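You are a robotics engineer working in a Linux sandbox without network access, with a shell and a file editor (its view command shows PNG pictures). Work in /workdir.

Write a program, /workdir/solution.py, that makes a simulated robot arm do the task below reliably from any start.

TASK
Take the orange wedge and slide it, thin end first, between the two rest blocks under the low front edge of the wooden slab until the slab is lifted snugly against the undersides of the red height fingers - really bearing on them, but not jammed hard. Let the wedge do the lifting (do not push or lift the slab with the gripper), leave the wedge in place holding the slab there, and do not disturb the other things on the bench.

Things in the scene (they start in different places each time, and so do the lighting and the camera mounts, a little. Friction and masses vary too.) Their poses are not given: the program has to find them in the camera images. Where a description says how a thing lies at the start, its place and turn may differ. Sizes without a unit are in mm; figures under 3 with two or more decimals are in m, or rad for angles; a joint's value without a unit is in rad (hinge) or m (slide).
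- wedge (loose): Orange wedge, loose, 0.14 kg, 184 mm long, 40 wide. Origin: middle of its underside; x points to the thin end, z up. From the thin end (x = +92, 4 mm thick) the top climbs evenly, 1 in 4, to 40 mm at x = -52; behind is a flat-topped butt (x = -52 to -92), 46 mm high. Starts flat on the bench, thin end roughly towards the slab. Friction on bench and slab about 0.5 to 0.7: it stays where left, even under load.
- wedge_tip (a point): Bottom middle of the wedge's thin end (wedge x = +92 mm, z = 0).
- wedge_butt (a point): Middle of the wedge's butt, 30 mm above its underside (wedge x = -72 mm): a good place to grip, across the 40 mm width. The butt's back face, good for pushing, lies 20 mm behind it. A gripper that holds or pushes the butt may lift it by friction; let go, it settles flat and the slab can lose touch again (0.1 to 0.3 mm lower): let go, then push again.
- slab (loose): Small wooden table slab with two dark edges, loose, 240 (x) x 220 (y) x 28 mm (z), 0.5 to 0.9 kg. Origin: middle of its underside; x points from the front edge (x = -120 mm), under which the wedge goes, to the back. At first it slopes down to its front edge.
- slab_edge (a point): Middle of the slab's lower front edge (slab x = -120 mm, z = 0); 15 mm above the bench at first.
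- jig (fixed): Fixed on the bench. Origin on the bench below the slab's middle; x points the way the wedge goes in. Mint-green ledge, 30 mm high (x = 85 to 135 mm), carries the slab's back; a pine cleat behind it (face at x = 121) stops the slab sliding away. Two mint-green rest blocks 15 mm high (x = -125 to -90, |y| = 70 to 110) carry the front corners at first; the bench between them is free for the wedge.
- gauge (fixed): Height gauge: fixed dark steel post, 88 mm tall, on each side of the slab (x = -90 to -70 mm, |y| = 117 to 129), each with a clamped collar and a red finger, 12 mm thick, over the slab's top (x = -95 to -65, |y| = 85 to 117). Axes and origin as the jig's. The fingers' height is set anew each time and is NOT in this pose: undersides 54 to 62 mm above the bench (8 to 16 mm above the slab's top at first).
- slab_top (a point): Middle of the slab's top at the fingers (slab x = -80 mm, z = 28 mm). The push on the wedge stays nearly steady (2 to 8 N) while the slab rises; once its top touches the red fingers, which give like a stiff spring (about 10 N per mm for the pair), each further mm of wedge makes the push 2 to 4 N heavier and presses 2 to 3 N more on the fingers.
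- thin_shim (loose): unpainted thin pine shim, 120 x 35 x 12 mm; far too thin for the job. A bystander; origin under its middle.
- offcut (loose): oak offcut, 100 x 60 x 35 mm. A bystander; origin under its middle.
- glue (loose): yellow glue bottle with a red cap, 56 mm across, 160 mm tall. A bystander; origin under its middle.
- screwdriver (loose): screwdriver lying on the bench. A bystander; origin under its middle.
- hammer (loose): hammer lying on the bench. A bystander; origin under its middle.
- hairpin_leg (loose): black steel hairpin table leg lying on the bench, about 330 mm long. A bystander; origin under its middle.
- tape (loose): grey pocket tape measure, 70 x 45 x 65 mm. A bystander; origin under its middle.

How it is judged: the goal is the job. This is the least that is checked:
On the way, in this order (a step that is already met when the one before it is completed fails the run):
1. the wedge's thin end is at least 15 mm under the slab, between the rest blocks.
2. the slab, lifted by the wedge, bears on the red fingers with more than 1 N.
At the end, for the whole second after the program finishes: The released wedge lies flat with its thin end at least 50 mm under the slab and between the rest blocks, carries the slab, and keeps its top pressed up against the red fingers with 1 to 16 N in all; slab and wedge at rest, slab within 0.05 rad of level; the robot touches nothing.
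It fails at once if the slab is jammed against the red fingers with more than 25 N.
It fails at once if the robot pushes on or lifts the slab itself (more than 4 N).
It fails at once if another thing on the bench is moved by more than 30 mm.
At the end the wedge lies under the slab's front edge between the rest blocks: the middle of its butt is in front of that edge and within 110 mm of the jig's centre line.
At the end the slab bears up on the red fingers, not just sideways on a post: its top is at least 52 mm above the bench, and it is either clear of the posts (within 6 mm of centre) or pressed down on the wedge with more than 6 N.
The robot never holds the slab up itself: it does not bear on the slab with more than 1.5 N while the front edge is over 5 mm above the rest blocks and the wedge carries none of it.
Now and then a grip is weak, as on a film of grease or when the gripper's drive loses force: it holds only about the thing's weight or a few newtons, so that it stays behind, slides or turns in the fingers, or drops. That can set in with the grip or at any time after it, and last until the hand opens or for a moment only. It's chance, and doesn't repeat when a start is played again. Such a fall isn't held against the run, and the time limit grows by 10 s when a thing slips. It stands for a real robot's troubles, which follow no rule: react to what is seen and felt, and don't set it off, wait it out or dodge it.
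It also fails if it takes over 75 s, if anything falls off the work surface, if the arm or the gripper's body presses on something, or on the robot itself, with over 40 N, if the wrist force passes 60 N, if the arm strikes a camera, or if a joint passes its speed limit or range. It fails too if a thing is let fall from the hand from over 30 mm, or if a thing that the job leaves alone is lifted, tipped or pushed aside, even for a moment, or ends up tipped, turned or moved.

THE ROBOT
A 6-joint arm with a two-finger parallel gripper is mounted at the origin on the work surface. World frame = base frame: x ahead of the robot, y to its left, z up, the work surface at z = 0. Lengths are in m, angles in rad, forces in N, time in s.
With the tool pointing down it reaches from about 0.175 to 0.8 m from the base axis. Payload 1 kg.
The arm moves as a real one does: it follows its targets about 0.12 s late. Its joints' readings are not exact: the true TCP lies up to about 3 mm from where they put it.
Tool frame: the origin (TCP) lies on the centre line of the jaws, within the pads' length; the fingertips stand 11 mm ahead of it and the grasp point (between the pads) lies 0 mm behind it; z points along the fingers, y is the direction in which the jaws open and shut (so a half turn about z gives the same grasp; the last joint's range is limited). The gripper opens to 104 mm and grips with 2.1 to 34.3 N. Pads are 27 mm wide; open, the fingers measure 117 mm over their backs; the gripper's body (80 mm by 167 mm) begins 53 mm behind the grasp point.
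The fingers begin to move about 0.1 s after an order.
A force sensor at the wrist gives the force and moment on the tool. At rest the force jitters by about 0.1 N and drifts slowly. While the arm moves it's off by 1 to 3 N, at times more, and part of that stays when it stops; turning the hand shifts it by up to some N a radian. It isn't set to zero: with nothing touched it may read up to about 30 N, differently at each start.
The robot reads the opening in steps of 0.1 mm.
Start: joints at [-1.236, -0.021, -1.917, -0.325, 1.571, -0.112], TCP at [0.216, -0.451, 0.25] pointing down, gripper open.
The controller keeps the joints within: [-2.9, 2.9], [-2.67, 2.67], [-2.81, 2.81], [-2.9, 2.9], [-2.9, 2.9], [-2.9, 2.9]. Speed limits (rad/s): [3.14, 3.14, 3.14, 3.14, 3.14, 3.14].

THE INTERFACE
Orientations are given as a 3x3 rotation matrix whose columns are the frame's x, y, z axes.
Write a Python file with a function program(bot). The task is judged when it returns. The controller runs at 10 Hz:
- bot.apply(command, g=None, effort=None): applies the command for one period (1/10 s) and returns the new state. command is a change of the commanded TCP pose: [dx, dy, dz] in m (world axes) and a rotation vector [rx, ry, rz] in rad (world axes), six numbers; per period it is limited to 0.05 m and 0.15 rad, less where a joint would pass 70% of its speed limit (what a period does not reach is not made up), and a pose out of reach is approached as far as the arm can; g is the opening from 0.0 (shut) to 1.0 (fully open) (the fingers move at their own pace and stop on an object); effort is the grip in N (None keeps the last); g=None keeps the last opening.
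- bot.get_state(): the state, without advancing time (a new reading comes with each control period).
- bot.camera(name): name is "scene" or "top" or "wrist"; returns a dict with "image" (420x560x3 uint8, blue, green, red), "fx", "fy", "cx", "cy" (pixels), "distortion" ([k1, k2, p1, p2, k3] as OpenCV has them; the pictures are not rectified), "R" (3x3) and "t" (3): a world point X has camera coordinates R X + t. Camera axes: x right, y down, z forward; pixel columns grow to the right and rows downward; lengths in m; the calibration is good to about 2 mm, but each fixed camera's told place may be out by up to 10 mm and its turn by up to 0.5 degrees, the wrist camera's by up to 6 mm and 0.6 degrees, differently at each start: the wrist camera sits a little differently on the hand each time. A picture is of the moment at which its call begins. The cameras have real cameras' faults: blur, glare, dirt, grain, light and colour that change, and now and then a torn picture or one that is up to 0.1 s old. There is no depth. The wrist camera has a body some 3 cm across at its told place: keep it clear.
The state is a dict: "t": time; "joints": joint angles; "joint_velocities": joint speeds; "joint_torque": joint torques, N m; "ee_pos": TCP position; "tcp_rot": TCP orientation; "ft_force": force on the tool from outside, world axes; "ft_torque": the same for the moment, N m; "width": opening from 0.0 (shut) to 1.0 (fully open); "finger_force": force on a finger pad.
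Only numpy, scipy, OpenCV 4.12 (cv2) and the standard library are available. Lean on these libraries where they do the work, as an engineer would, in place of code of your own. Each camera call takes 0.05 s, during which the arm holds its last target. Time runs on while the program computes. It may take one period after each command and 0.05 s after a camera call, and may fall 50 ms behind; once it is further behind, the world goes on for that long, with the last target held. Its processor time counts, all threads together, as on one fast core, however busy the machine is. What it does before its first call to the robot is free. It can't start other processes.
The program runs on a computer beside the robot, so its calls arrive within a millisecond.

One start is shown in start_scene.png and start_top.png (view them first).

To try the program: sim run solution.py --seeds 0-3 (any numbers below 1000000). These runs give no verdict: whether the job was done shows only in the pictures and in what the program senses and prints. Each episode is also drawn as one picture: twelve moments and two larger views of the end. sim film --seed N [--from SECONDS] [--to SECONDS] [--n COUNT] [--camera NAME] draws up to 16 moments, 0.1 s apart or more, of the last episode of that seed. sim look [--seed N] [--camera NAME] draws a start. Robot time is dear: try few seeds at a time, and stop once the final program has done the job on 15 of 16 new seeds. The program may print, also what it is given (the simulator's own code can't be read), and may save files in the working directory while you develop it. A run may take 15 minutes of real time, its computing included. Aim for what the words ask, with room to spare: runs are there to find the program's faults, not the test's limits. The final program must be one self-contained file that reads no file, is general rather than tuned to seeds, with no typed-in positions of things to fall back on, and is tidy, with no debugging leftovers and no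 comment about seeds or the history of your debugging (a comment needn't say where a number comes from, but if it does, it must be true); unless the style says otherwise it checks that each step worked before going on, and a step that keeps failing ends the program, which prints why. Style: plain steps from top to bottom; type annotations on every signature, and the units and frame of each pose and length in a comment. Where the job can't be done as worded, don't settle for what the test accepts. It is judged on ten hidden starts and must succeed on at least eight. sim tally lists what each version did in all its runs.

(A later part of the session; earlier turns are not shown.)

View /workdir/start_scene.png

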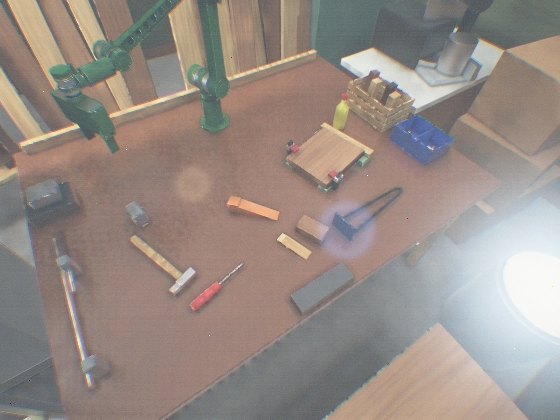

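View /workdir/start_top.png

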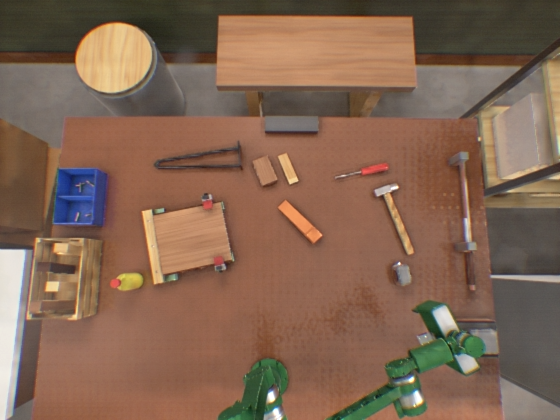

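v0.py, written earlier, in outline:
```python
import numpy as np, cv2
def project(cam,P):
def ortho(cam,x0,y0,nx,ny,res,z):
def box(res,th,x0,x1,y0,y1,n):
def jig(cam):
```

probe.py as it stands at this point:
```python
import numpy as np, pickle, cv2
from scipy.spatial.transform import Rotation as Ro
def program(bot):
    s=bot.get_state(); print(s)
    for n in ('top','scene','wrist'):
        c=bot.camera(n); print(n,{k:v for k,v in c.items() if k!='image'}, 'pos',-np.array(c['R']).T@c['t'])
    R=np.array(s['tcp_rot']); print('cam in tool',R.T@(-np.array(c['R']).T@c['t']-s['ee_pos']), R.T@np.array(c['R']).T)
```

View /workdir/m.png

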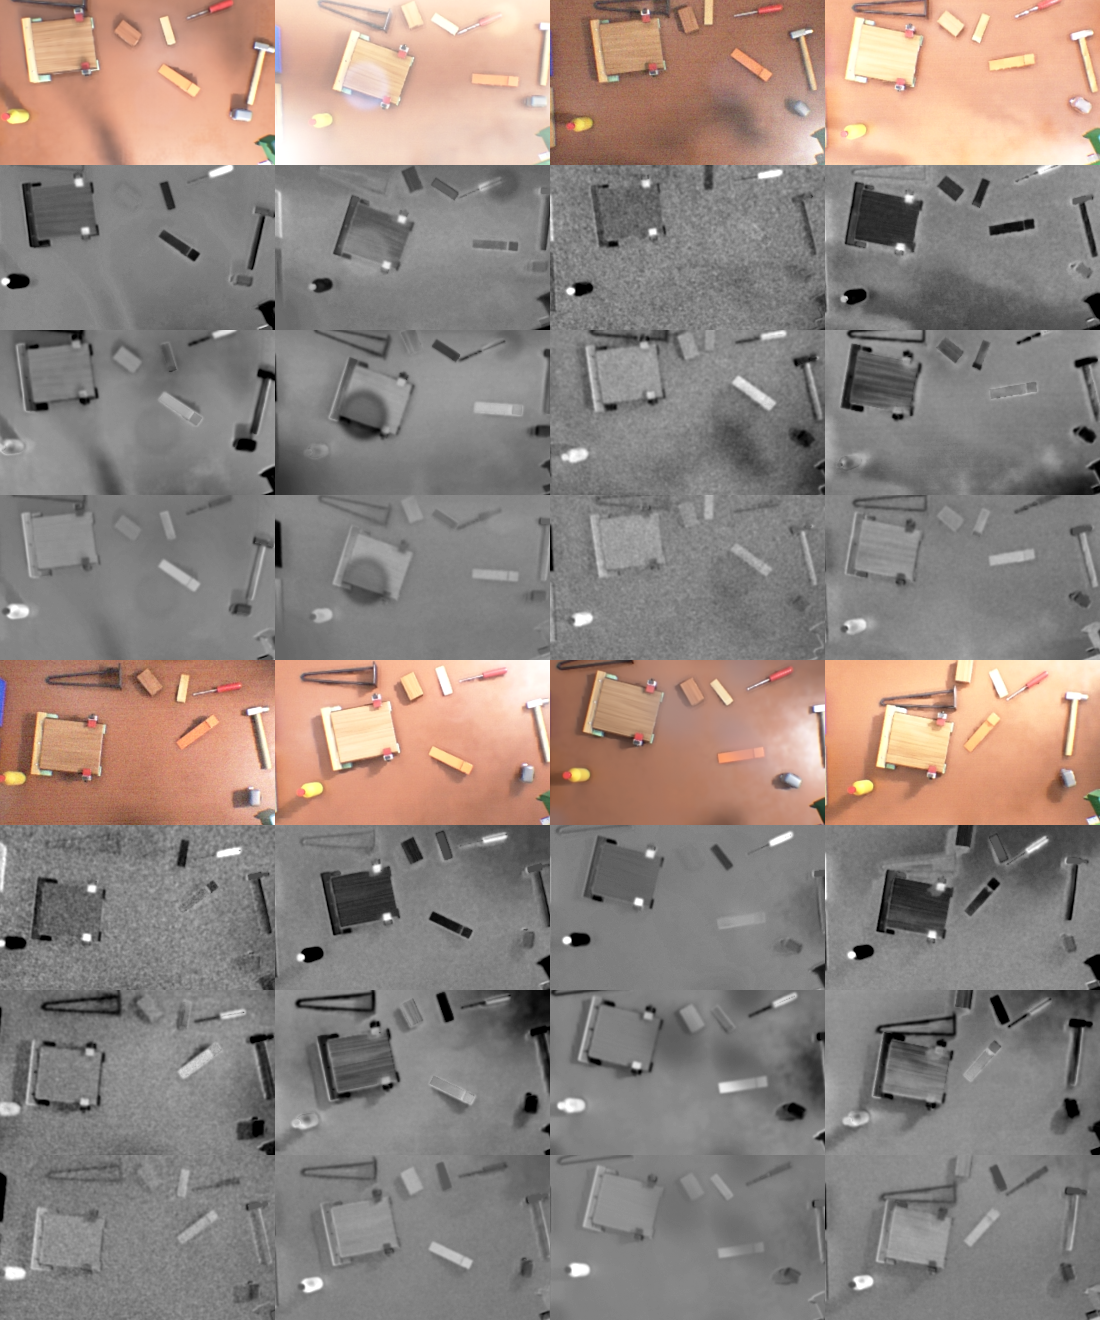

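```bash
cd /workdir; cat > v1.py <<'E'
import numpy as np, cv2, glob, time
from v0 import TOP, project
def to_world(pose,P):
    c,s=np.cos(pose[2]),np.sin(pose[2]); P=np.asarray(P,float); o=P.copy()
    o[...,0]=pose[0]+c*P[...,0]-s*P[...,1]; o[...,1]=pose[1]+s*P[...,0]+c*P[...,1]; return o
def plan_view(cam,centre,half,cell,z):
    g=np.arange(-round(half/cell),round(half/cell)+1)*cell
    X,Y=np.meshgrid(g+centre[0],g+centre[1])
    uv=project(cam,np.stack([X,Y,0*X+z],-1)).astype(np.float32)
    return cv2.remap(cam['image'],uv,None,cv2.INTER_LINEAR,borderMode=cv2.BORDER_REPLICATE).astype(np.float32)
def search(plan,centre,cell,headings,score):
    n=plan.shape[0]//2; best=(-1e9,None)
    for h in headings:
        M=cv2.getRotationMatrix2D((n,n),np.degrees(h),1)
        t=cv2.warpAffine(plan,M,plan.shape[:2],borderMode=cv2.BORDER_REPLICATE)
        def mean(x,y,l,w):
            b=cv2.blur(t,(int(l/cell/2)*2+1,int(w/cell/2)*2+1))
            return cv2.warpAffine(b,np.float32([[1,0,-x/cell],[0,1,-y/cell]]),b.shape[:2],borderMode=cv2.BORDER_REPLICATE)
        s=score(mean); _,v,_,(i,j)=cv2.minMaxLoc(s)
        if v>best[0]: best=(v,np.r_[to_world((*centre,h),[(i-n)*cell,(j-n)*cell]),h])
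    return best
def wscore(m):
    parts=[]
    for x in (-.06,0,.06):
        c=m(x,0,.056,.028); parts+=[c-m(x,y,.056,.012) for y in(-.032,.032)]
    parts+=[m(s*.076,0,.02,.028)-m(s*.106,0,.012,.028) for s in(-1,1)]
    return np.min(parts,0)+.5*np.mean(parts,0)
def jscore(m):
    f=[m(-.08,y,.02,.02)-np.maximum(m(-.11,y,.012,.02),m(-.05,y,.012,.02)) for y in(-.101,.101)]
    return np.minimum(*f)+.3*np.clip(m(-.285,0,.04,.22)-m(.125,0,.04,.22),-30,30)
if __name__=='__main__':
    ims=[];C=(.45,0)
    for f in sorted(glob.glob('looks/top_*'),key=lambda f:int(f[10:-4])):
        cam=dict(TOP,image=cv2.imread(f)); t=time.process_time()
        j=search(plan_view(cam,C,.52,.004,.065)@np.float32([1,-2,1]),C,.004,np.radians(np.arange(0,360,5)),jscore)
        w=search(plan_view(cam,C,.52,.004,.025)@np.float32([-1,.7,.3]),C,.004,np.radians(np.arange(0,180,5)),wscore)
        print(f,round(j[0]),j[1].round(2),round(w[0]),w[1].round(2),round(time.process_time()-t,2))
        im=cam['image'].copy()
        for p,P in((j[1],[[-.12,-.11,.04],[.12,-.11,.05],[.12,.11,.05],[-.12,.11,.04],[-.12,0,0],[-.32,0,0],[-.12,0,0]]),(w[1],[[-.092,-.02,.025],[.092,-.02,.025],[.092,.02,.025],[-.092,.02,.025]])):
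            cv2.polylines(im,[project(cam,to_world(p,P)).round().astype(np.int32)],True,(255,0,0))
        i=cv2.resize(im[110:320,110:430],(240,158));cv2.putText(i,f[10:-4],(2,15),0,.5,(255,255,255)); ims.append(i)
    ims+=[i*0]*2
    cv2.imwrite('m.png',np.vstack([np.hstack(ims[i:i+8]) for i in range(0,80,8)]))
E
python3 v1.py
```

View /workdir/m.png

```text
looks/top_1.png 81 [0.63 0.3  1.75] 44 [ 0.49 -0.18  0.96] 0.48
looks/top_2.png 108 [0.46 0.24 1.31] 55 [ 0.55 -0.35  1.92] 0.45
looks/top_3.png 95 [0.55 0.21 1.57] 51 [ 0.52 -0.11  1.31] 0.43
looks/top_4.png 106 [0.5  0.32 1.66] 47 [ 0.52 -0.16  1.66] 0.43
looks/top_5.png 73 [0.51 0.33 1.66] 49 [ 0.58 -0.07  1.66] 0.43
looks/top_6.png 79 [0.43 0.24 1.13] 65 [ 0.44 -0.11  1.83] 0.43
looks/top_10.png 111 [ 0.14 -0.58  0.17] 51 [ 0.49 -0.12  2.09] 0.44
looks/top_11.png 68 [0.53 0.15 1.22] 37 [ 0.49 -0.34  1.48] 0.43
looks/top_12.png 108 [0.64 0.18 1.31] 57 [ 0.52 -0.19  1.83] 0.44
looks/top_13.png 81 [0.63 0.23 1.75] 56 [ 0.56 -0.27  0.96] 0.42
looks/top_14.png 99 [0.46 0.2  1.66] 58 [ 0.41 -0.31  1.66] 0.44
looks/top_15.png 115 [0.5  0.32 1.75] 44 [ 0.49 -0.29  1.83] 0.43
looks/top_16.png 100 [0.57 0.19 1.4 ] 54 [ 0.56 -0.13  2.09] 0.44
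looks/top_17.png 101 [0.61 0.18 1.48] 59 [ 0.47 -0.25  2.01] 0.43
looks/top_18.png 92 [0.59 0.31 1.4 ] 34 [ 0.56 -0.21  1.75] 0.43
looks/top_19.png 77 [0.44 0.19 1.31] 48 [ 0.53 -0.19  1.57] 0.42
looks/top_20.png 88 [0.54 0.15 1.57] 65 [ 0.38 -0.34  1.66] 0.44
looks/top_21.png 88 [0.61 0.24 1.4 ] 55 [ 0.48 -0.11  1.66] 0.41
looks/top_22.png 87 [0.53 0.25 1.75] 66 [ 0.54 -0.2   1.92] 0.43
looks/top_23.png 95 [0.55 0.28 1.57] 49 [ 0.47 -0.36  1.66] 0.42
looks/top_24.png 104 [0.47 0.19 1.57] 58 [ 0.52 -0.25  1.13] 0.42
looks/top_25.png 85 [0.58 0.2  1.4 ] 55 [ 0.6  -0.2   1.83] 0.42
looks/top_26.png 94 [0.66 0.24 1.66] 69 [ 0.56 -0.2   1.92] 0.45
looks/top_27.png 93 [0.48 0.22 1.48] 59 [ 0.51 -0.29  2.09] 0.44
looks/top_28.png 56 [0.47 0.2  1.4 ] 60 [ 0.51 -0.14  2.09] 0.45
looks/top_29.png 97 [0.6  0.23 1.4 ] 54 [ 0.48 -0.19  1.75] 0.44
looks/top_30.png 88 [0.51 0.14 1.57] 62 [ 0.52 -0.28  1.57] 0.43
looks/top_31.png 105 [0.46 0.27 1.48] 45 [ 0.52 -0.25  2.18] 0.44
looks/top_32.png 84 [0.49 0.31 1.57] 62 [ 0.59 -0.17  1.66] 0.44
looks/top_33.png 119 [0.53 0.18 1.4 ] 60 [ 0.59 -0.33  1.83] 0.44
looks/top_34.png 91 [0.49 0.18 1.48] 63 [ 0.45 -0.17  2.01] 0.42
looks/top_35.png 80 [0.44 0.35 1.92] 51 [ 0.43 -0.25  0.96] 0.43
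looks/top_36.png 102 [0.6  0.22 1.31] 54 [ 0.59 -0.25  1.48] 0.43
looks/top_37.png 90 [0.52 0.2  1.75] 45 [ 0.41 -0.16  1.13] 0.42
looks/top_38.png 85 [0.57 0.19 1.4 ] 71 [ 0.48 -0.3   1.48] 0.42
looks/top_39.png 90 [0.62 0.25 1.31] 31 [ 0.43 -0.23  1.75] 0.42
looks/top_40.png 95 [0.6  0.25 1.13] 44 [ 0.64 -0.24  1.83] 0.42
looks/top_41.png 87 [0.57 0.2  1.31] 53 [ 0.5  -0.1   2.27] 0.43
looks/top_42.png 74 [0.46 0.18 1.4 ] 61 [ 0.6  -0.17  2.09] 0.43
looks/top_43.png 103 [0.6  0.22 1.13] 64 [ 0.65 -0.25  1.4 ] 0.43
looks/top_44.png 87 [0.57 0.31 1.83] 64 [ 0.55 -0.17  2.01] 0.44
looks/top_45.png 89 [0.48 0.18 1.4 ] 24 [ 0.52 -0.08  2.36] 0.44
looks/top_46.png 81 [0.53 0.19 1.4 ] 51 [ 0.55 -0.14  1.31] 0.43
looks/top_47.png 80 [0.44 0.38 1.83] 53 [ 0.63 -0.2   1.66] 0.44
looks/top_48.png 102 [0.46 0.19 1.66] 48 [ 0.64 -0.22  1.75] 0.44
looks/top_49.png 103 [0.51 0.15 1.57] 58 [ 0.64 -0.16  1.05] 0.45
looks/top_50.png 98 [0.42 0.37 0.79] 58 [ 0.51 -0.08  1.57] 0.44
looks/top_51.png 92 [0.62 0.16 1.13] 60 [ 0.48 -0.23  1.22] 0.44
looks/top_52.png 82 [0.59 0.26 1.13] 66 [ 0.47 -0.22  1.31] 0.44
looks/top_53.png 108 [0.49 0.36 1.92] 32 [ 0.55 -0.37  2.01] 0.44
looks/top_54.png 86 [ 0.1  -0.55  0.09] 27 [ 0.39 -0.32  1.75] 0.44
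looks/top_55.png 86 [0.66 0.17 1.48] 60 [ 0.63 -0.19  1.83] 0.44
looks/top_56.png 112 [ 0.15 -0.58  0.17] 33 [ 0.61 -0.49  0.7 ] 0.44
looks/top_57.png 83 [0.54 0.18 1.31] 44 [ 0.53 -0.3   0.96] 0.45
looks/top_58.png 109 [0.4  0.42 0.52] 57 [ 0.61 -0.15  2.44] 0.44
looks/top_59.png 74 [0.55 0.28 1.57] 62 [ 0.48 -0.18  1.13] 0.43
looks/top_60.png 86 [0.43 0.09 1.75] 48 [ 0.66 -0.22  1.48] 0.43
looks/top_61.png 90 [0.48 0.38 1.66] 46 [ 0.53 -0.36  2.18] 0.42
looks/top_62.png 93 [0.45 0.18 1.48] 64 [ 0.52 -0.18  1.83] 0.4
looks/top_63.png 84 [0.6  0.2  1.48] 65 [ 0.46 -0.19  1.4 ] 0.39
looks/top_64.png 100 [0.45 0.18 1.66] 37 [0.26 0.48 1.92] 0.4
looks/top_65.png 93 [0.59 0.33 1.48] 60 [ 0.47 -0.26  2.09] 0.41
looks/top_66.png 85 [0.47 0.26 1.57] 68 [ 0.51 -0.3   2.01] 0.4
looks/top_67.png 81 [0.62 0.14 1.22] 65 [ 0.5  -0.27  1.22] 0.41
looks/top_68.png 78 [0.6 0.2 1.4] 52 [ 0.6  -0.26  1.75] 0.41
looks/top_69.png 99 [0.45 0.15 1.57] 60 [ 0.57 -0.27  2.18] 0.41
looks/top_70.png 92 [0.66 0.24 1.66] 55 [ 0.4  -0.34  1.66] 0.39
looks/top_71.png 85 [0.43 0.26 1.83] 64 [ 0.54 -0.12  1.83] 0.39
looks/top_72.png 62 [0.57 0.13 1.66] 40 [ 0.5  -0.27  0.96] 0.4
looks/top_73.png 77 [0.6  0.14 1.75] 51 [ 0.49 -0.35  1.66] 0.4
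looks/top_74.png 103 [0.54 0.14 1.4 ] 59 [ 0.49 -0.25  1.31] 0.39
looks/top_75.png 80 [0.61 0.21 1.66] 67 [ 0.54 -0.13  2.36] 0.4
looks/top_76.png 93 [0.5  0.36 1.75] 69 [ 0.53 -0.27  1.57] 0.41
looks/top_77.png 102 [0.46 0.32 1.57] 56 [ 0.6  -0.12  2.01] 0.4
looks/top_78.png 111 [0.47 0.31 2.01] 35 [ 0.53 -0.21  2.36] 0.4
looks/top_79.png 94 [0.47 0.24 1.75] 55 [ 0.59 -0.36  1.05] 0.43
looks/top_80.png 100 [0.58 0.38 1.57] 41 [ 0.49 -0.32  1.22] 0.42
looks/top_81.png 108 [0.6  0.19 1.57] 74 [ 0.5  -0.22  2.09] 0.43
```

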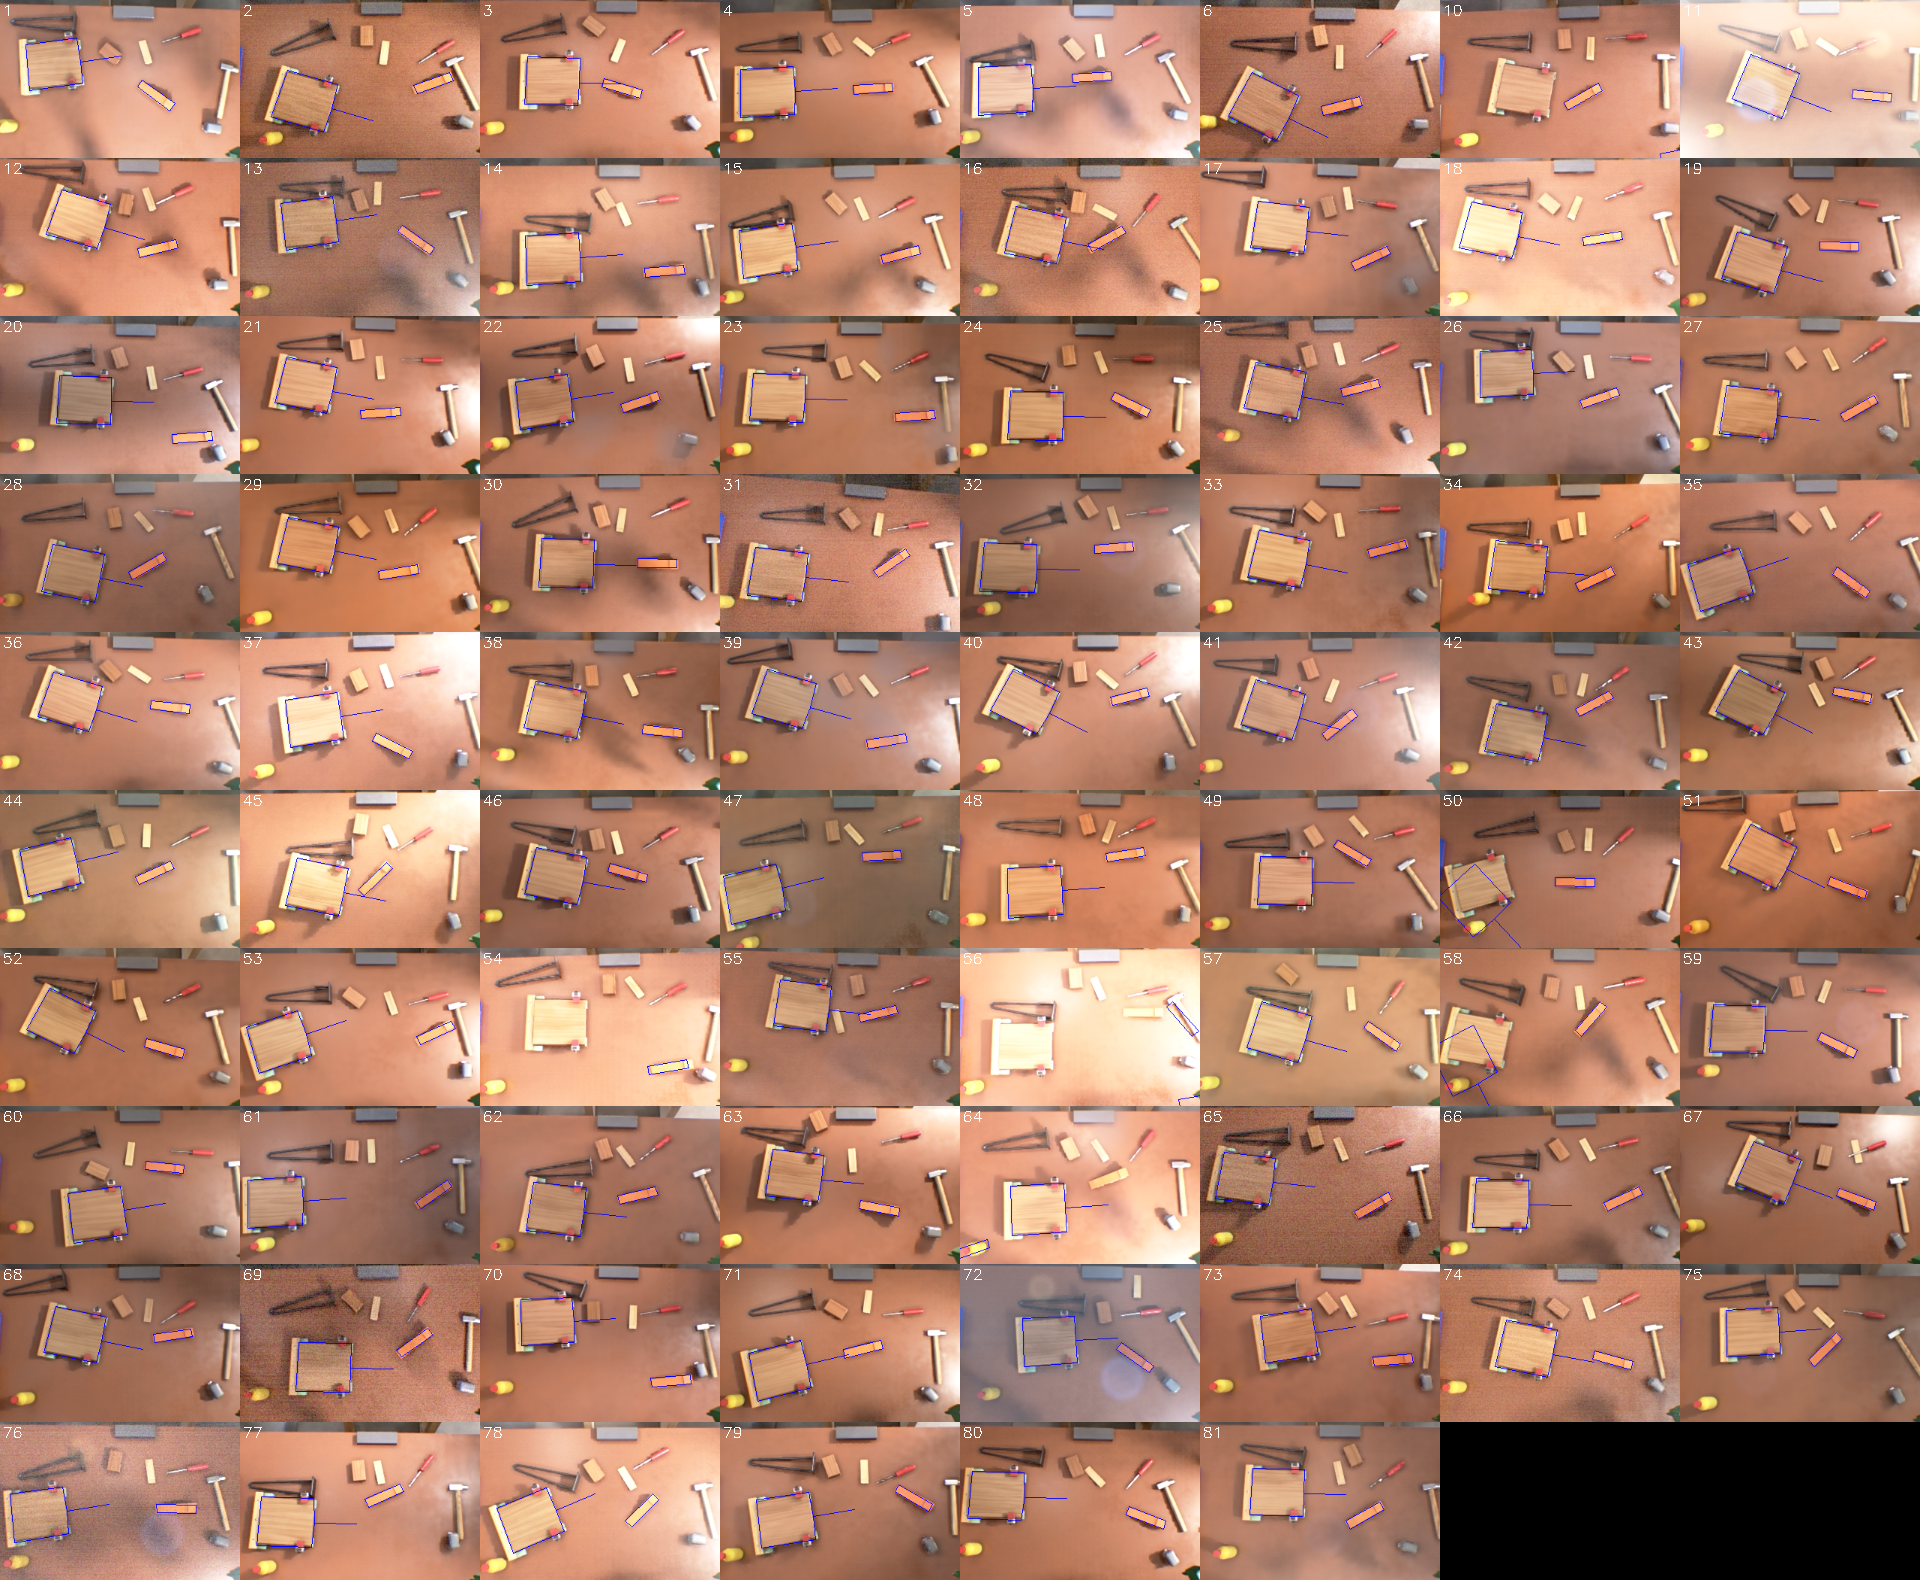

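```bash
cd /workdir; cat > probe.py <<'E'
import numpy as np, pickle, cv2, time
from scipy.spatial.transform import Rotation as Ro
E
sed -n '/^def project/,/^def ortho/p' v0.py | head -n -1 >> probe.py; sed -n '/^def to_world/,/^if __name/p' v1.py | head -n -1 >> probe.py
cat >> probe.py <<'E'
def Rd(h): return np.array([[np.cos(h),np.sin(h),0],[np.sin(h),-np.cos(h),0],[0,0,-1]])
def program(bot):
    D={'top':bot.camera('top'),'scene':bot.camera('scene')}; cam=D['top'];C=(.55,0)
    j=search(plan_view(cam,(.55,.2),.25,.004,.065)@np.float32([1,-2,1]),(.55,.2),.004,np.radians(np.arange(50,130,5)),jscore)[1]
    w=search(plan_view(cam,(.53,-.2),.23,.004,.025)@np.float32([-1,.7,.3]),(.53,-.2),.004,np.radians(np.arange(0,180,5)),wscore)[1]
    s=bot.get_state(); p=s['ee_pos'].copy(); R=s['tcp_rot'].copy()
    def go(q,h,T):
        nonlocal p,R
        n=int(T*10); u=np.linspace(0,1,n+1); u=np.diff(u*u*(3-2*u)); r=Ro.from_matrix(Rd(h)@R.T).as_rotvec()
        for a in u: bot.apply(np.r_[(q-p)*a,r*a])
        p=q;R=Rd(h)
        for k in range(5):
            s=bot.apply(np.zeros(6)); print(k,((s['ee_pos']-p)*1000).round(1),Ro.from_matrix(s['tcp_rot']@R.T).as_rotvec().round(4),s['ft_force'].round(1),s['joints'].round(2))
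    go(to_world(w,[0,0,.2]),w[2]+np.pi,1.8); D['w']=bot.camera('wrist');D['w2']=bot.camera('wrist')
    go(to_world(j,[-.2,0,.22]),j[2]+np.pi,1.6); D['j']=bot.camera('wrist');D['j2']=bot.camera('wrist')
    D['rough']=(j,w)
    pickle.dump(D,open('data/p_%d_%d.pkl'%(j[0]*1000,j[1]*1000),'wb'))
E
sim run probe.py --seeds 1,55,70,56,11,13; ls -tr data; python3 -c "
import pickle,glob,cv2,numpy as np
D=[pickle.load(open(f,'rb')) for f in sorted(glob.glob('data/p_*'))]
r=[np.vstack([d['w']['image'],d['j']['image']]) for d in D]
cv2.imwrite('m.png',np.vstack([np.hstack(r[:3]),np.hstack(r[3:])]))"
```

View /workdir/m.png

```text
seed 1: ran (6.0 s)
  peaks (forces smoothed over 0.04 s; joint_speed as a share of its limit): {'wrist_N': 1.19, 'joint_speed': 0.5}
  printed:
    0 [-1.5 -0.8  2. ] [-0.0031  0.0114  0.0046] [-3.6 -5.  -1.9] [-0.45  0.1  -1.93 -0.45  1.56  1.73]
    1 [-0.4 -0.9  2.5] [-0.0047  0.01    0.0009] [-3.8 -5.1 -1.6] [-0.45  0.1  -1.92 -0.45  1.56  1.74]
    2 [-0.1 -1.5  2.9] [-0.007   0.0099  0.0003] [-3.7 -5.1 -2.1] [-0.45  0.1  -1.92 -0.45  1.56  1.74]
    3 [ 0.  -1.8  3.1] [-0.0081  0.0097  0.0002] [-3.6 -5.  -2. ] [-0.45  0.1  -1.92 -0.45  1.56  1.74]
    4 [ 0.2 -1.8  3.2] [-0.0077  0.0091  0.0002] [-4.  -5.1 -1.7] [-0.45  0.1  -1.92 -0.45  1.56  1.74]
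    0 [-0.6 -1.   3.3] [-0.008   0.0009  0.0016] [-0.3 -5.3 -1.8] [ 0.07  0.48 -1.38 -0.29  1.56  1.47]
    1 [ 0.1 -1.2  3.3] [-0.0095  0.0009  0.0024] [-0.4 -5.2 -1.8] [ 0.07  0.48 -1.38 -0.28  1.56  1.46]
    2 [ 0.2 -1.7  3.4] [-0.012   0.0008  0.0024] [-0.6 -5.2 -1.7] [ 0.07  0.48 -1.38 -0.28  1.56  1.46]
    3 [ 0.2 -1.7  3.4] [-0.0115  0.0008  0.0022] [-0.5 -5.1 -1.7] [ 0.07  0.48 -1.38 -0.28  1.56  1.46]
    4 [ 0.3 -1.8  3.4] [-0.011   0.0009  0.0015] [-0.3 -5.3 -2. ] [ 0.07  0.48 -1.38 -0.28  1.56  1.47]
seed 55: ran (6.0 s)
  peaks (forces smoothed over 0.04 s; joint_speed as a share of its limit): {'wrist_N': 0.99, 'joint_speed': 0.29}
  printed:
    0 [-1.2 -0.6  2.8] [-0.008   0.0013  0.0021] [-0.4  3.1  3.6] [-0.37  0.43 -1.5  -0.37  1.56  0.94]
    1 [-0.1 -1.   3.1] [-0.0092  0.0008  0.0006] [-0.2  3.4  3.3] [-0.37  0.44 -1.5  -0.37  1.56  0.94]
    2 [ 0.2 -1.3  3.2] [-0.0096  0.0005  0.0002] [-0.2  3.5  3.3] [-0.37  0.44 -1.5  -0.37  1.56  0.94]
    3 [ 0.4 -1.3  3.3] [-0.0098  0.0003  0.0002] [-0.2  3.4  3.2] [-0.37  0.44 -1.5  -0.37  1.56  0.94]
    4 [ 0.4 -1.5  3.3] [-0.0099  0.0003  0.    ] [-0.4  3.4  3.3] [-0.37  0.44 -1.5  -0.37  1.56  0.94]
    0 [ 0.2 -1.8  2.5] [-0.0087  0.0047  0.0026] [-1.1  2.7  3.4] [-0.12  0.38 -1.52 -0.33  1.56  1.54]
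    1 [ 0.2 -1.8  2.9] [-0.0095  0.0044  0.0006] [-0.9  2.9  3.4] [-0.12  0.38 -1.52 -0.33  1.56  1.54]
    2 [ 0.2 -2.2  3.1] [-0.0113  0.0043  0.0002] [-0.7  2.6  3.3] [-0.12  0.38 -1.52 -0.33  1.56  1.54]
    3 [ 0.3 -2.3  3.2] [-0.0118  0.0041  0.0002] [-0.7  2.7  3.4] [-0.12  0.38 -1.52 -0.33  1.56  1.54]
    4 [ 0.3 -2.1  3.3] [-0.0111  0.0039  0.0002] [-0.7  2.8  3.3] [-0.12  0.38 -1.52 -0.33  1.56  1.54]
seed 70: ran (6.0 s)
  peaks (forces smoothed over 0.04 s; joint_speed as a share of its limit): {'wrist_N': 1.4, 'joint_speed': 0.3}
  printed:
    0 [ 0.1 -1.3  3.2] [-0.0089  0.0009  0.0015] [5.1 3.6 2.2] [-0.83  0.05 -1.98 -0.47  1.56  0.56]
    1 [ 0.4 -1.6  3.3] [-0.0095  0.0009  0.0002] [5.1 3.6 2.4] [-0.83  0.06 -1.98 -0.47  1.56  0.56]
    2 [ 0.5 -1.7  3.3] [-0.0098  0.0009  0.    ] [5.  3.5 2.4] [-0.83  0.06 -1.98 -0.47  1.56  0.56]
    3 [ 0.5 -1.8  3.3] [-0.0099  0.0009  0.    ] [5.2 3.6 2.2] [-0.83  0.06 -1.98 -0.47  1.56  0.56]
    4 [ 0.5 -1.8  3.3] [-0.01    0.0009  0.    ] [5.  3.6 2.6] [-0.83  0.06 -1.98 -0.47  1.56  0.56]
    0 [-1.1 -1.9  3.5] [-0.0087  0.001   0.0027] [5.5 3.7 2.4] [ 0.01  0.48 -1.38 -0.29  1.56  1.5 ]
    1 [-0.1 -1.5  3.5] [-0.0095  0.0014  0.001 ] [5.3 3.4 2.6] [ 0.02  0.48 -1.38 -0.28  1.56  1.5 ]
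    2 [ 0.2 -2.   3.5] [-0.0117  0.0015  0.0005] [4.9 3.7 2.3] [ 0.02  0.48 -1.37 -0.28  1.56  1.5 ]
    3 [ 0.3 -2.1  3.5] [-0.0123  0.0016  0.0004] [5.1 3.2 2.4] [ 0.02  0.48 -1.37 -0.28  1.56  1.5 ]
    4 [ 0.3 -2.   3.4] [-0.0116  0.0017  0.0004] [5.2 3.4 2.3] [ 0.02  0.48 -1.37 -0.28  1.56  1.5 ]
seed 56: ran (6.0 s)
  peaks (forces smoothed over 0.04 s; joint_speed as a share of its limit): {'wrist_N': 1.4, 'joint_speed': 0.3}
  printed:
    0 [-0.5 -0.6  2.8] [-0.0078  0.0036  0.0027] [4.4 0.9 6.2] [-0.57  0.49 -1.42 -0.34  1.56  1.  ]
    1 [ 0.3 -1.2  3.1] [-0.0089  0.0033  0.0005] [4.5 1.  6.3] [-0.57  0.49 -1.42 -0.34  1.56  1.  ]
    2 [ 0.4 -1.4  3.2] [-0.0093  0.003   0.0002] [4.3 1.  6.1] [-0.57  0.49 -1.42 -0.34  1.56  1.01]
    3 [ 0.5 -1.5  3.3] [-0.0095  0.0029  0.0002] [4.3 1.  6. ] [-0.57  0.49 -1.42 -0.34  1.56  1.01]
    4 [ 0.5 -1.5  3.3] [-0.0096  0.0029  0.0001] [4.3 1.  6.1] [-0.57  0.49 -1.42 -0.34  1.56  1.01]
    0 [ 1.3 -3.2  3.6] [-0.0092  0.0019  0.0033] [4.2 1.2 6.1] [ 0.03 -0.06 -2.03 -0.4   1.56  1.6 ]
    1 [ 0.7 -2.2  3.5] [-0.0095  0.0023  0.0017] [4.4 1.  6. ] [ 0.03 -0.06 -2.03 -0.4   1.56  1.6 ]
    2 [ 0.5 -2.2  3.4] [-0.0098  0.0025  0.0007] [4.3 1.  6. ] [ 0.03 -0.06 -2.03 -0.4   1.56  1.6 ]
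    3 [ 0.5 -2.5  3.4] [-0.011   0.0026  0.0002] [4.4 0.8 5.9] [ 0.03 -0.06 -2.03 -0.4   1.56  1.6 ]
    4 [ 0.5 -2.7  3.4] [-0.0124  0.0026 -0.    ] [4.5 0.8 5.9] [ 0.03 -0.06 -2.03 -0.4   1.56  1.6 ]
seed 11: ran (6.0 s)
  peaks (forces smoothed over 0.04 s; joint_speed as a share of its limit): {'wrist_N': 1.3, 'joint_speed': 0.29}
  printed:
    0 [-0.1 -0.9  2.9] [-0.0078  0.0034  0.0024] [-4.5  2.6 -2.7] [-0.72  0.2  -1.82 -0.45  1.56  0.84]
    1 [ 0.4 -1.3  3.1] [-0.0088  0.0032  0.0005] [-4.6  2.8 -2.3] [-0.72  0.2  -1.82 -0.45  1.56  0.85]
    2 [ 0.5 -1.5  3.2] [-0.0092  0.0029  0.0002] [-4.7  2.7 -2.7] [-0.72  0.2  -1.81 -0.45  1.56  0.85]
    3 [ 0.6 -1.6  3.3] [-0.0094  0.0028  0.0002] [-4.7  2.6 -2.5] [-0.72  0.2  -1.81 -0.45  1.56  0.85]
    4 [ 0.6 -1.6  3.3] [-0.0096  0.0028  0.0002] [-4.7  2.6 -2.6] [-0.72  0.2  -1.81 -0.45  1.56  0.85]
    0 [ 0.9 -2.6  3.7] [-0.008   0.0044  0.0033] [-5.4  3.4 -3.2] [-0.16 -0.18 -2.14 -0.38  1.56  1.76]
    1 [ 0.7 -1.9  3.6] [-0.008   0.005   0.0011] [-5.2  3.3 -3. ] [-0.16 -0.18 -2.14 -0.38  1.56  1.76]
    2 [ 0.5 -2.   3.5] [-0.0087  0.0055  0.0003] [-4.9  3.2 -2.6] [-0.16 -0.18 -2.14 -0.38  1.56  1.76]
    3 [ 0.4 -2.4  3.4] [-0.0106  0.006   0.0002] [-5.   3.  -2.6] [-0.16 -0.18 -2.14 -0.38  1.56  1.76]
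    4 [ 0.4 -2.4  3.4] [-0.0105  0.0061  0.0002] [-5.1  3.5 -2.7] [-0.16 -0.18 -2.14 -0.38  1.56  1.76]
seed 13: ran (6.0 s)
  peaks (forces smoothed over 0.04 s; joint_speed as a share of its limit): {'wrist_N': 1.19, 'joint_speed': 0.5}
  printed:
    0 [-1.1 -0.5  2.1] [-0.0027  0.0109  0.0049] [ 1.2 13.1  3. ] [-0.52  0.31 -1.68 -0.41  1.56  1.74]
    1 [-0.2 -0.9  2.6] [-0.0041  0.0102  0.0009] [ 0.8 13.4  3.5] [-0.52  0.31 -1.68 -0.41  1.56  1.75]
    2 [-0.1 -1.5  2.9] [-0.0067  0.0108  0.0003] [ 0.7 13.5  3.4] [-0.52  0.31 -1.67 -0.41  1.56  1.75]
    3 [ 0.  -1.7  3. ] [-0.007   0.0106  0.0002] [ 0.8 13.5  3.1] [-0.52  0.31 -1.67 -0.41  1.56  1.75]
    4 [ 0.2 -1.6  3.1] [-0.0065  0.01    0.0002] [ 0.6 13.3  3.3] [-0.52  0.31 -1.67 -0.41  1.56  1.75]
    0 [-0.3 -2.3  3.4] [-0.0089  0.0017 -0.0008] [-1.  12.7  2.9] [ 0.    0.44 -1.44 -0.3   1.56  1.48]
    1 [ 0.2 -2.   3.4] [-0.0096  0.0018  0.0005] [-0.7 12.1  3.5] [ 0.    0.44 -1.44 -0.3   1.56  1.48]
    2 [ 0.3 -2.4  3.4] [-0.0115  0.0019  0.0005] [-0.7 12.   3.4] [ 0.    0.44 -1.44 -0.3   1.56  1.48]
    3 [ 0.3 -2.6  3.4] [-0.0126  0.0019  0.0005] [-0.7 12.   3.5] [ 0.    0.44 -1.44 -0.3   1.56  1.48]
    4 [ 0.3 -2.5  3.4] [-0.0117  0.0019  0.0005] [-0.7 12.2  3.4] [ 0.    0.44 -1.44 -0.3   1.56  1.48]
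seed 1 drawn, picture: /workdir/pics/film_7_1.png
seed 11 drawn, picture: /workdir/pics/film_7_11.png
seed 13 drawn, picture: /workdir/pics/film_7_13.png
seed 55 drawn, picture: /workdir/pics/film_7_55.png
seed 56 drawn, picture: /workdir/pics/film_7_56.png
seed 70 drawn, picture: /workdir/pics/film_7_70.png
6 run
p_629_299.pkl
p_652_265.pkl
p_470_272.pkl
p_652_178.pkl
p_502_174.pkl
p_637_255.pkl
```

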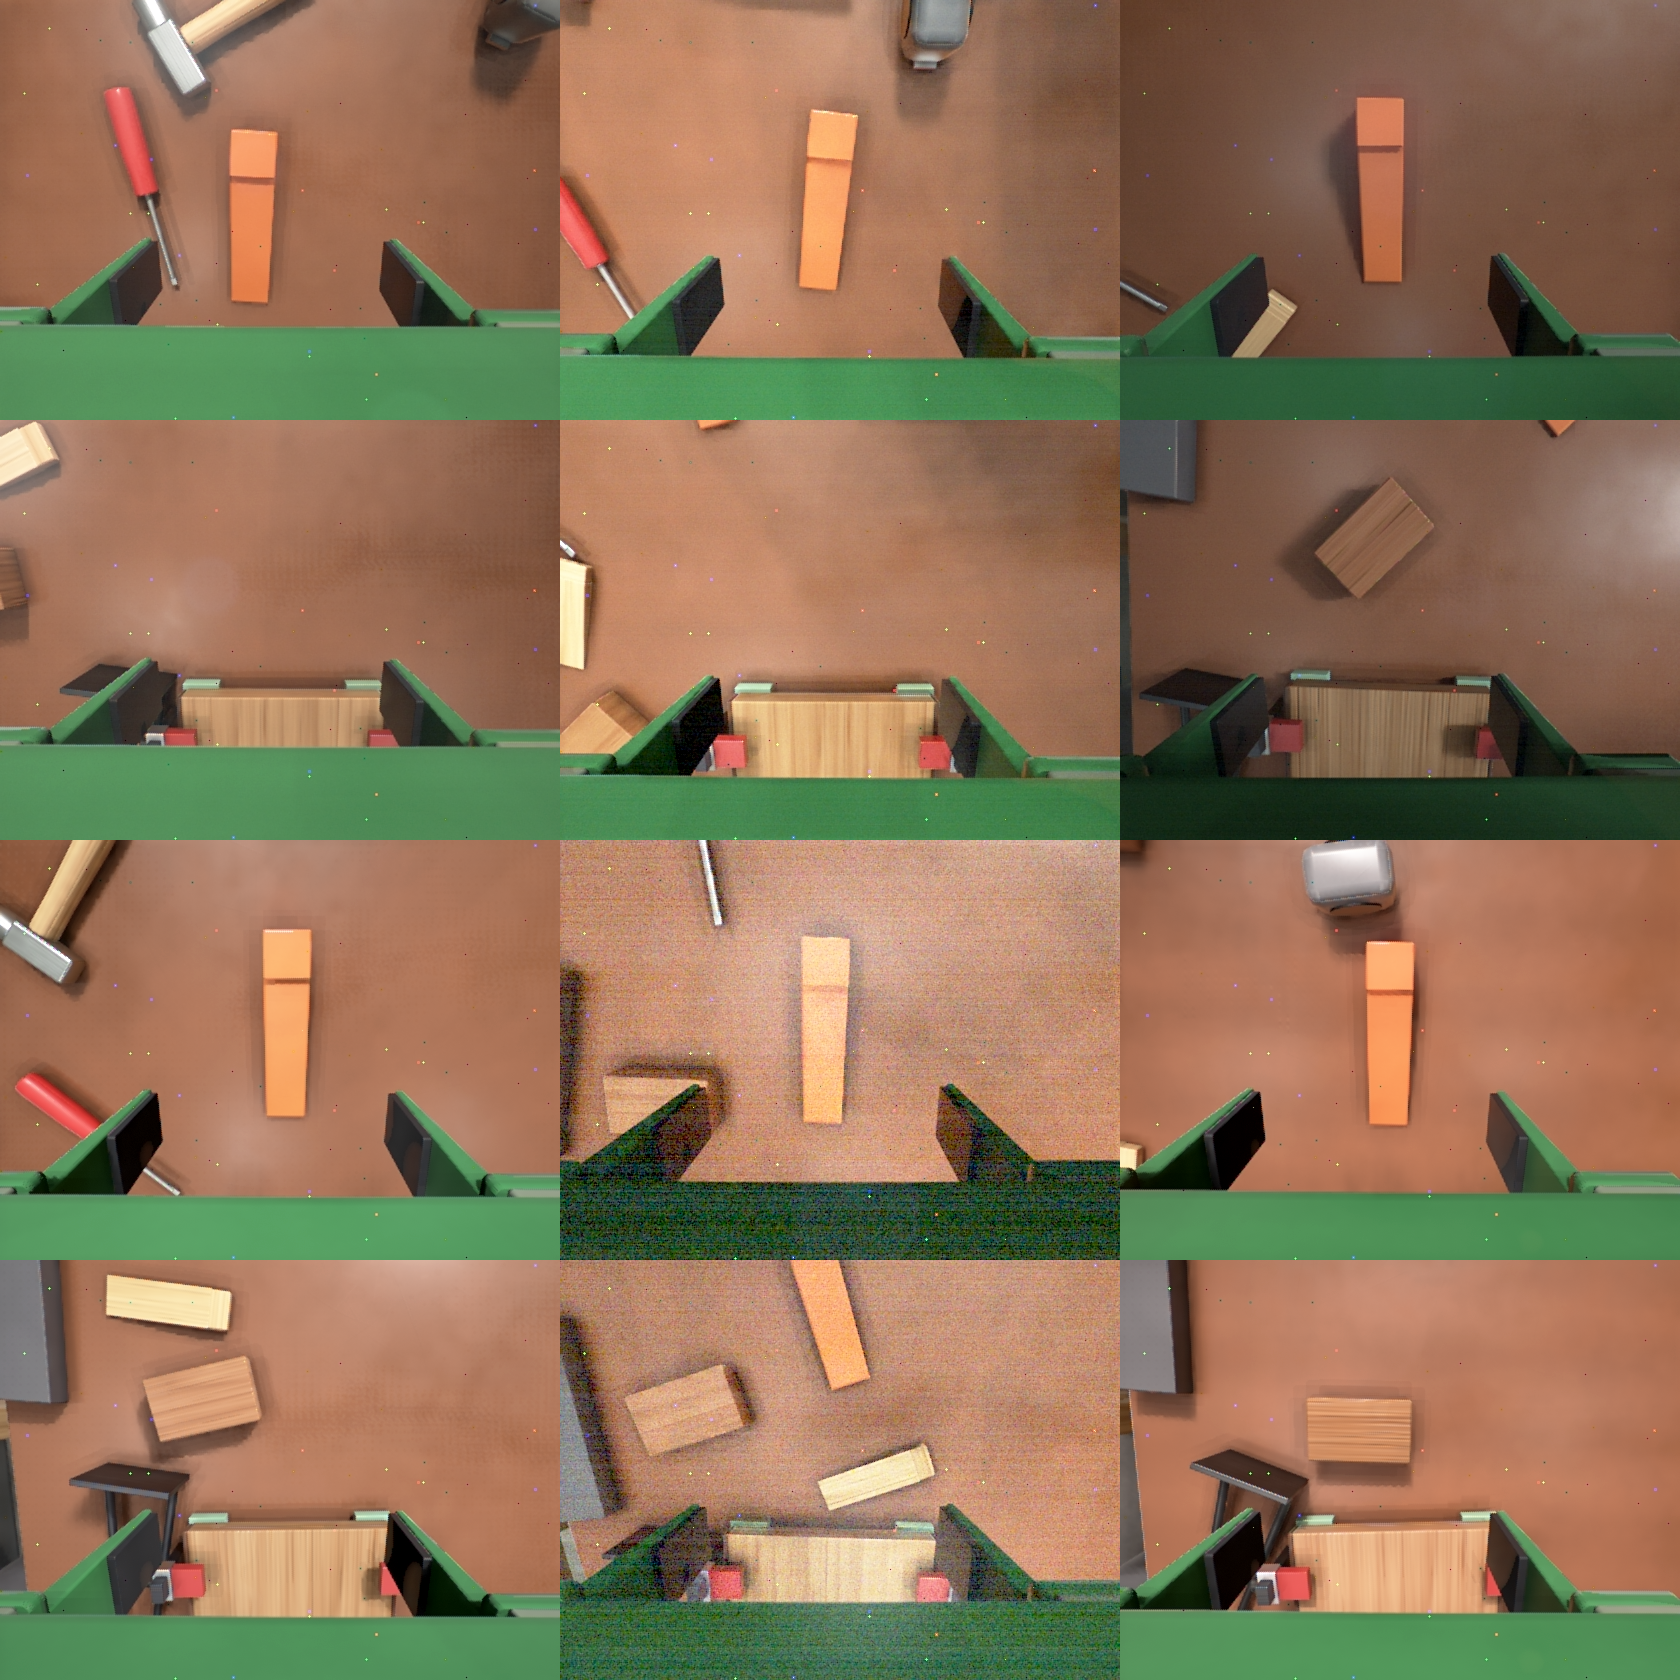

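```bash
cd /workdir; cat > v2.py <<'E'
import pickle,glob,cv2,numpy as np
D=[pickle.load(open(f,'rb')) for f in sorted(glob.glob('data/p_*'))]
rows=[]
for d,k in [(d,'j') for d in D]+[(D[2],'w'),(D[4],'w')]:
    im=((d[k]['image'].astype(int)+d[k+'2']['image'])//2).astype(np.uint8)[:300]
    im=cv2.resize(cv2.medianBlur(im,3),None,fx=.5,fy=.5,interpolation=cv2.INTER_AREA)
    f=cv2.GaussianBlur(im.astype(np.float32),(0,0),1); L=np.log(f+8)
    bg=np.log(cv2.medianBlur(im,81).astype(np.float32)+8); r=L-bg
    g=lambda a,s:cv2.cvtColor(np.clip(a*s+128,0,255).astype(np.uint8),8)
    hue=lambda f:(f[...,1]-f[...,0])/np.maximum(f[...,2]-f[...,0],15)
    h=hue(f); hb=hue(np.exp(bg)-8)
    G=np.sqrt((cv2.Sobel(L,5,1,0)**2+cv2.Sobel(L,5,0,1)**2).mean(-1))/8
    rows.append(np.hstack([im,g(r.mean(-1),300),g(r[...,1]-r[...,0],800),g(r[...,2]-r[...,1],800),g(h-hb,600),g(G-128/5000,5000)]))
cv2.imwrite('m.png',np.vstack(rows))
E
python3 v2.py
```

View /workdir/m.png

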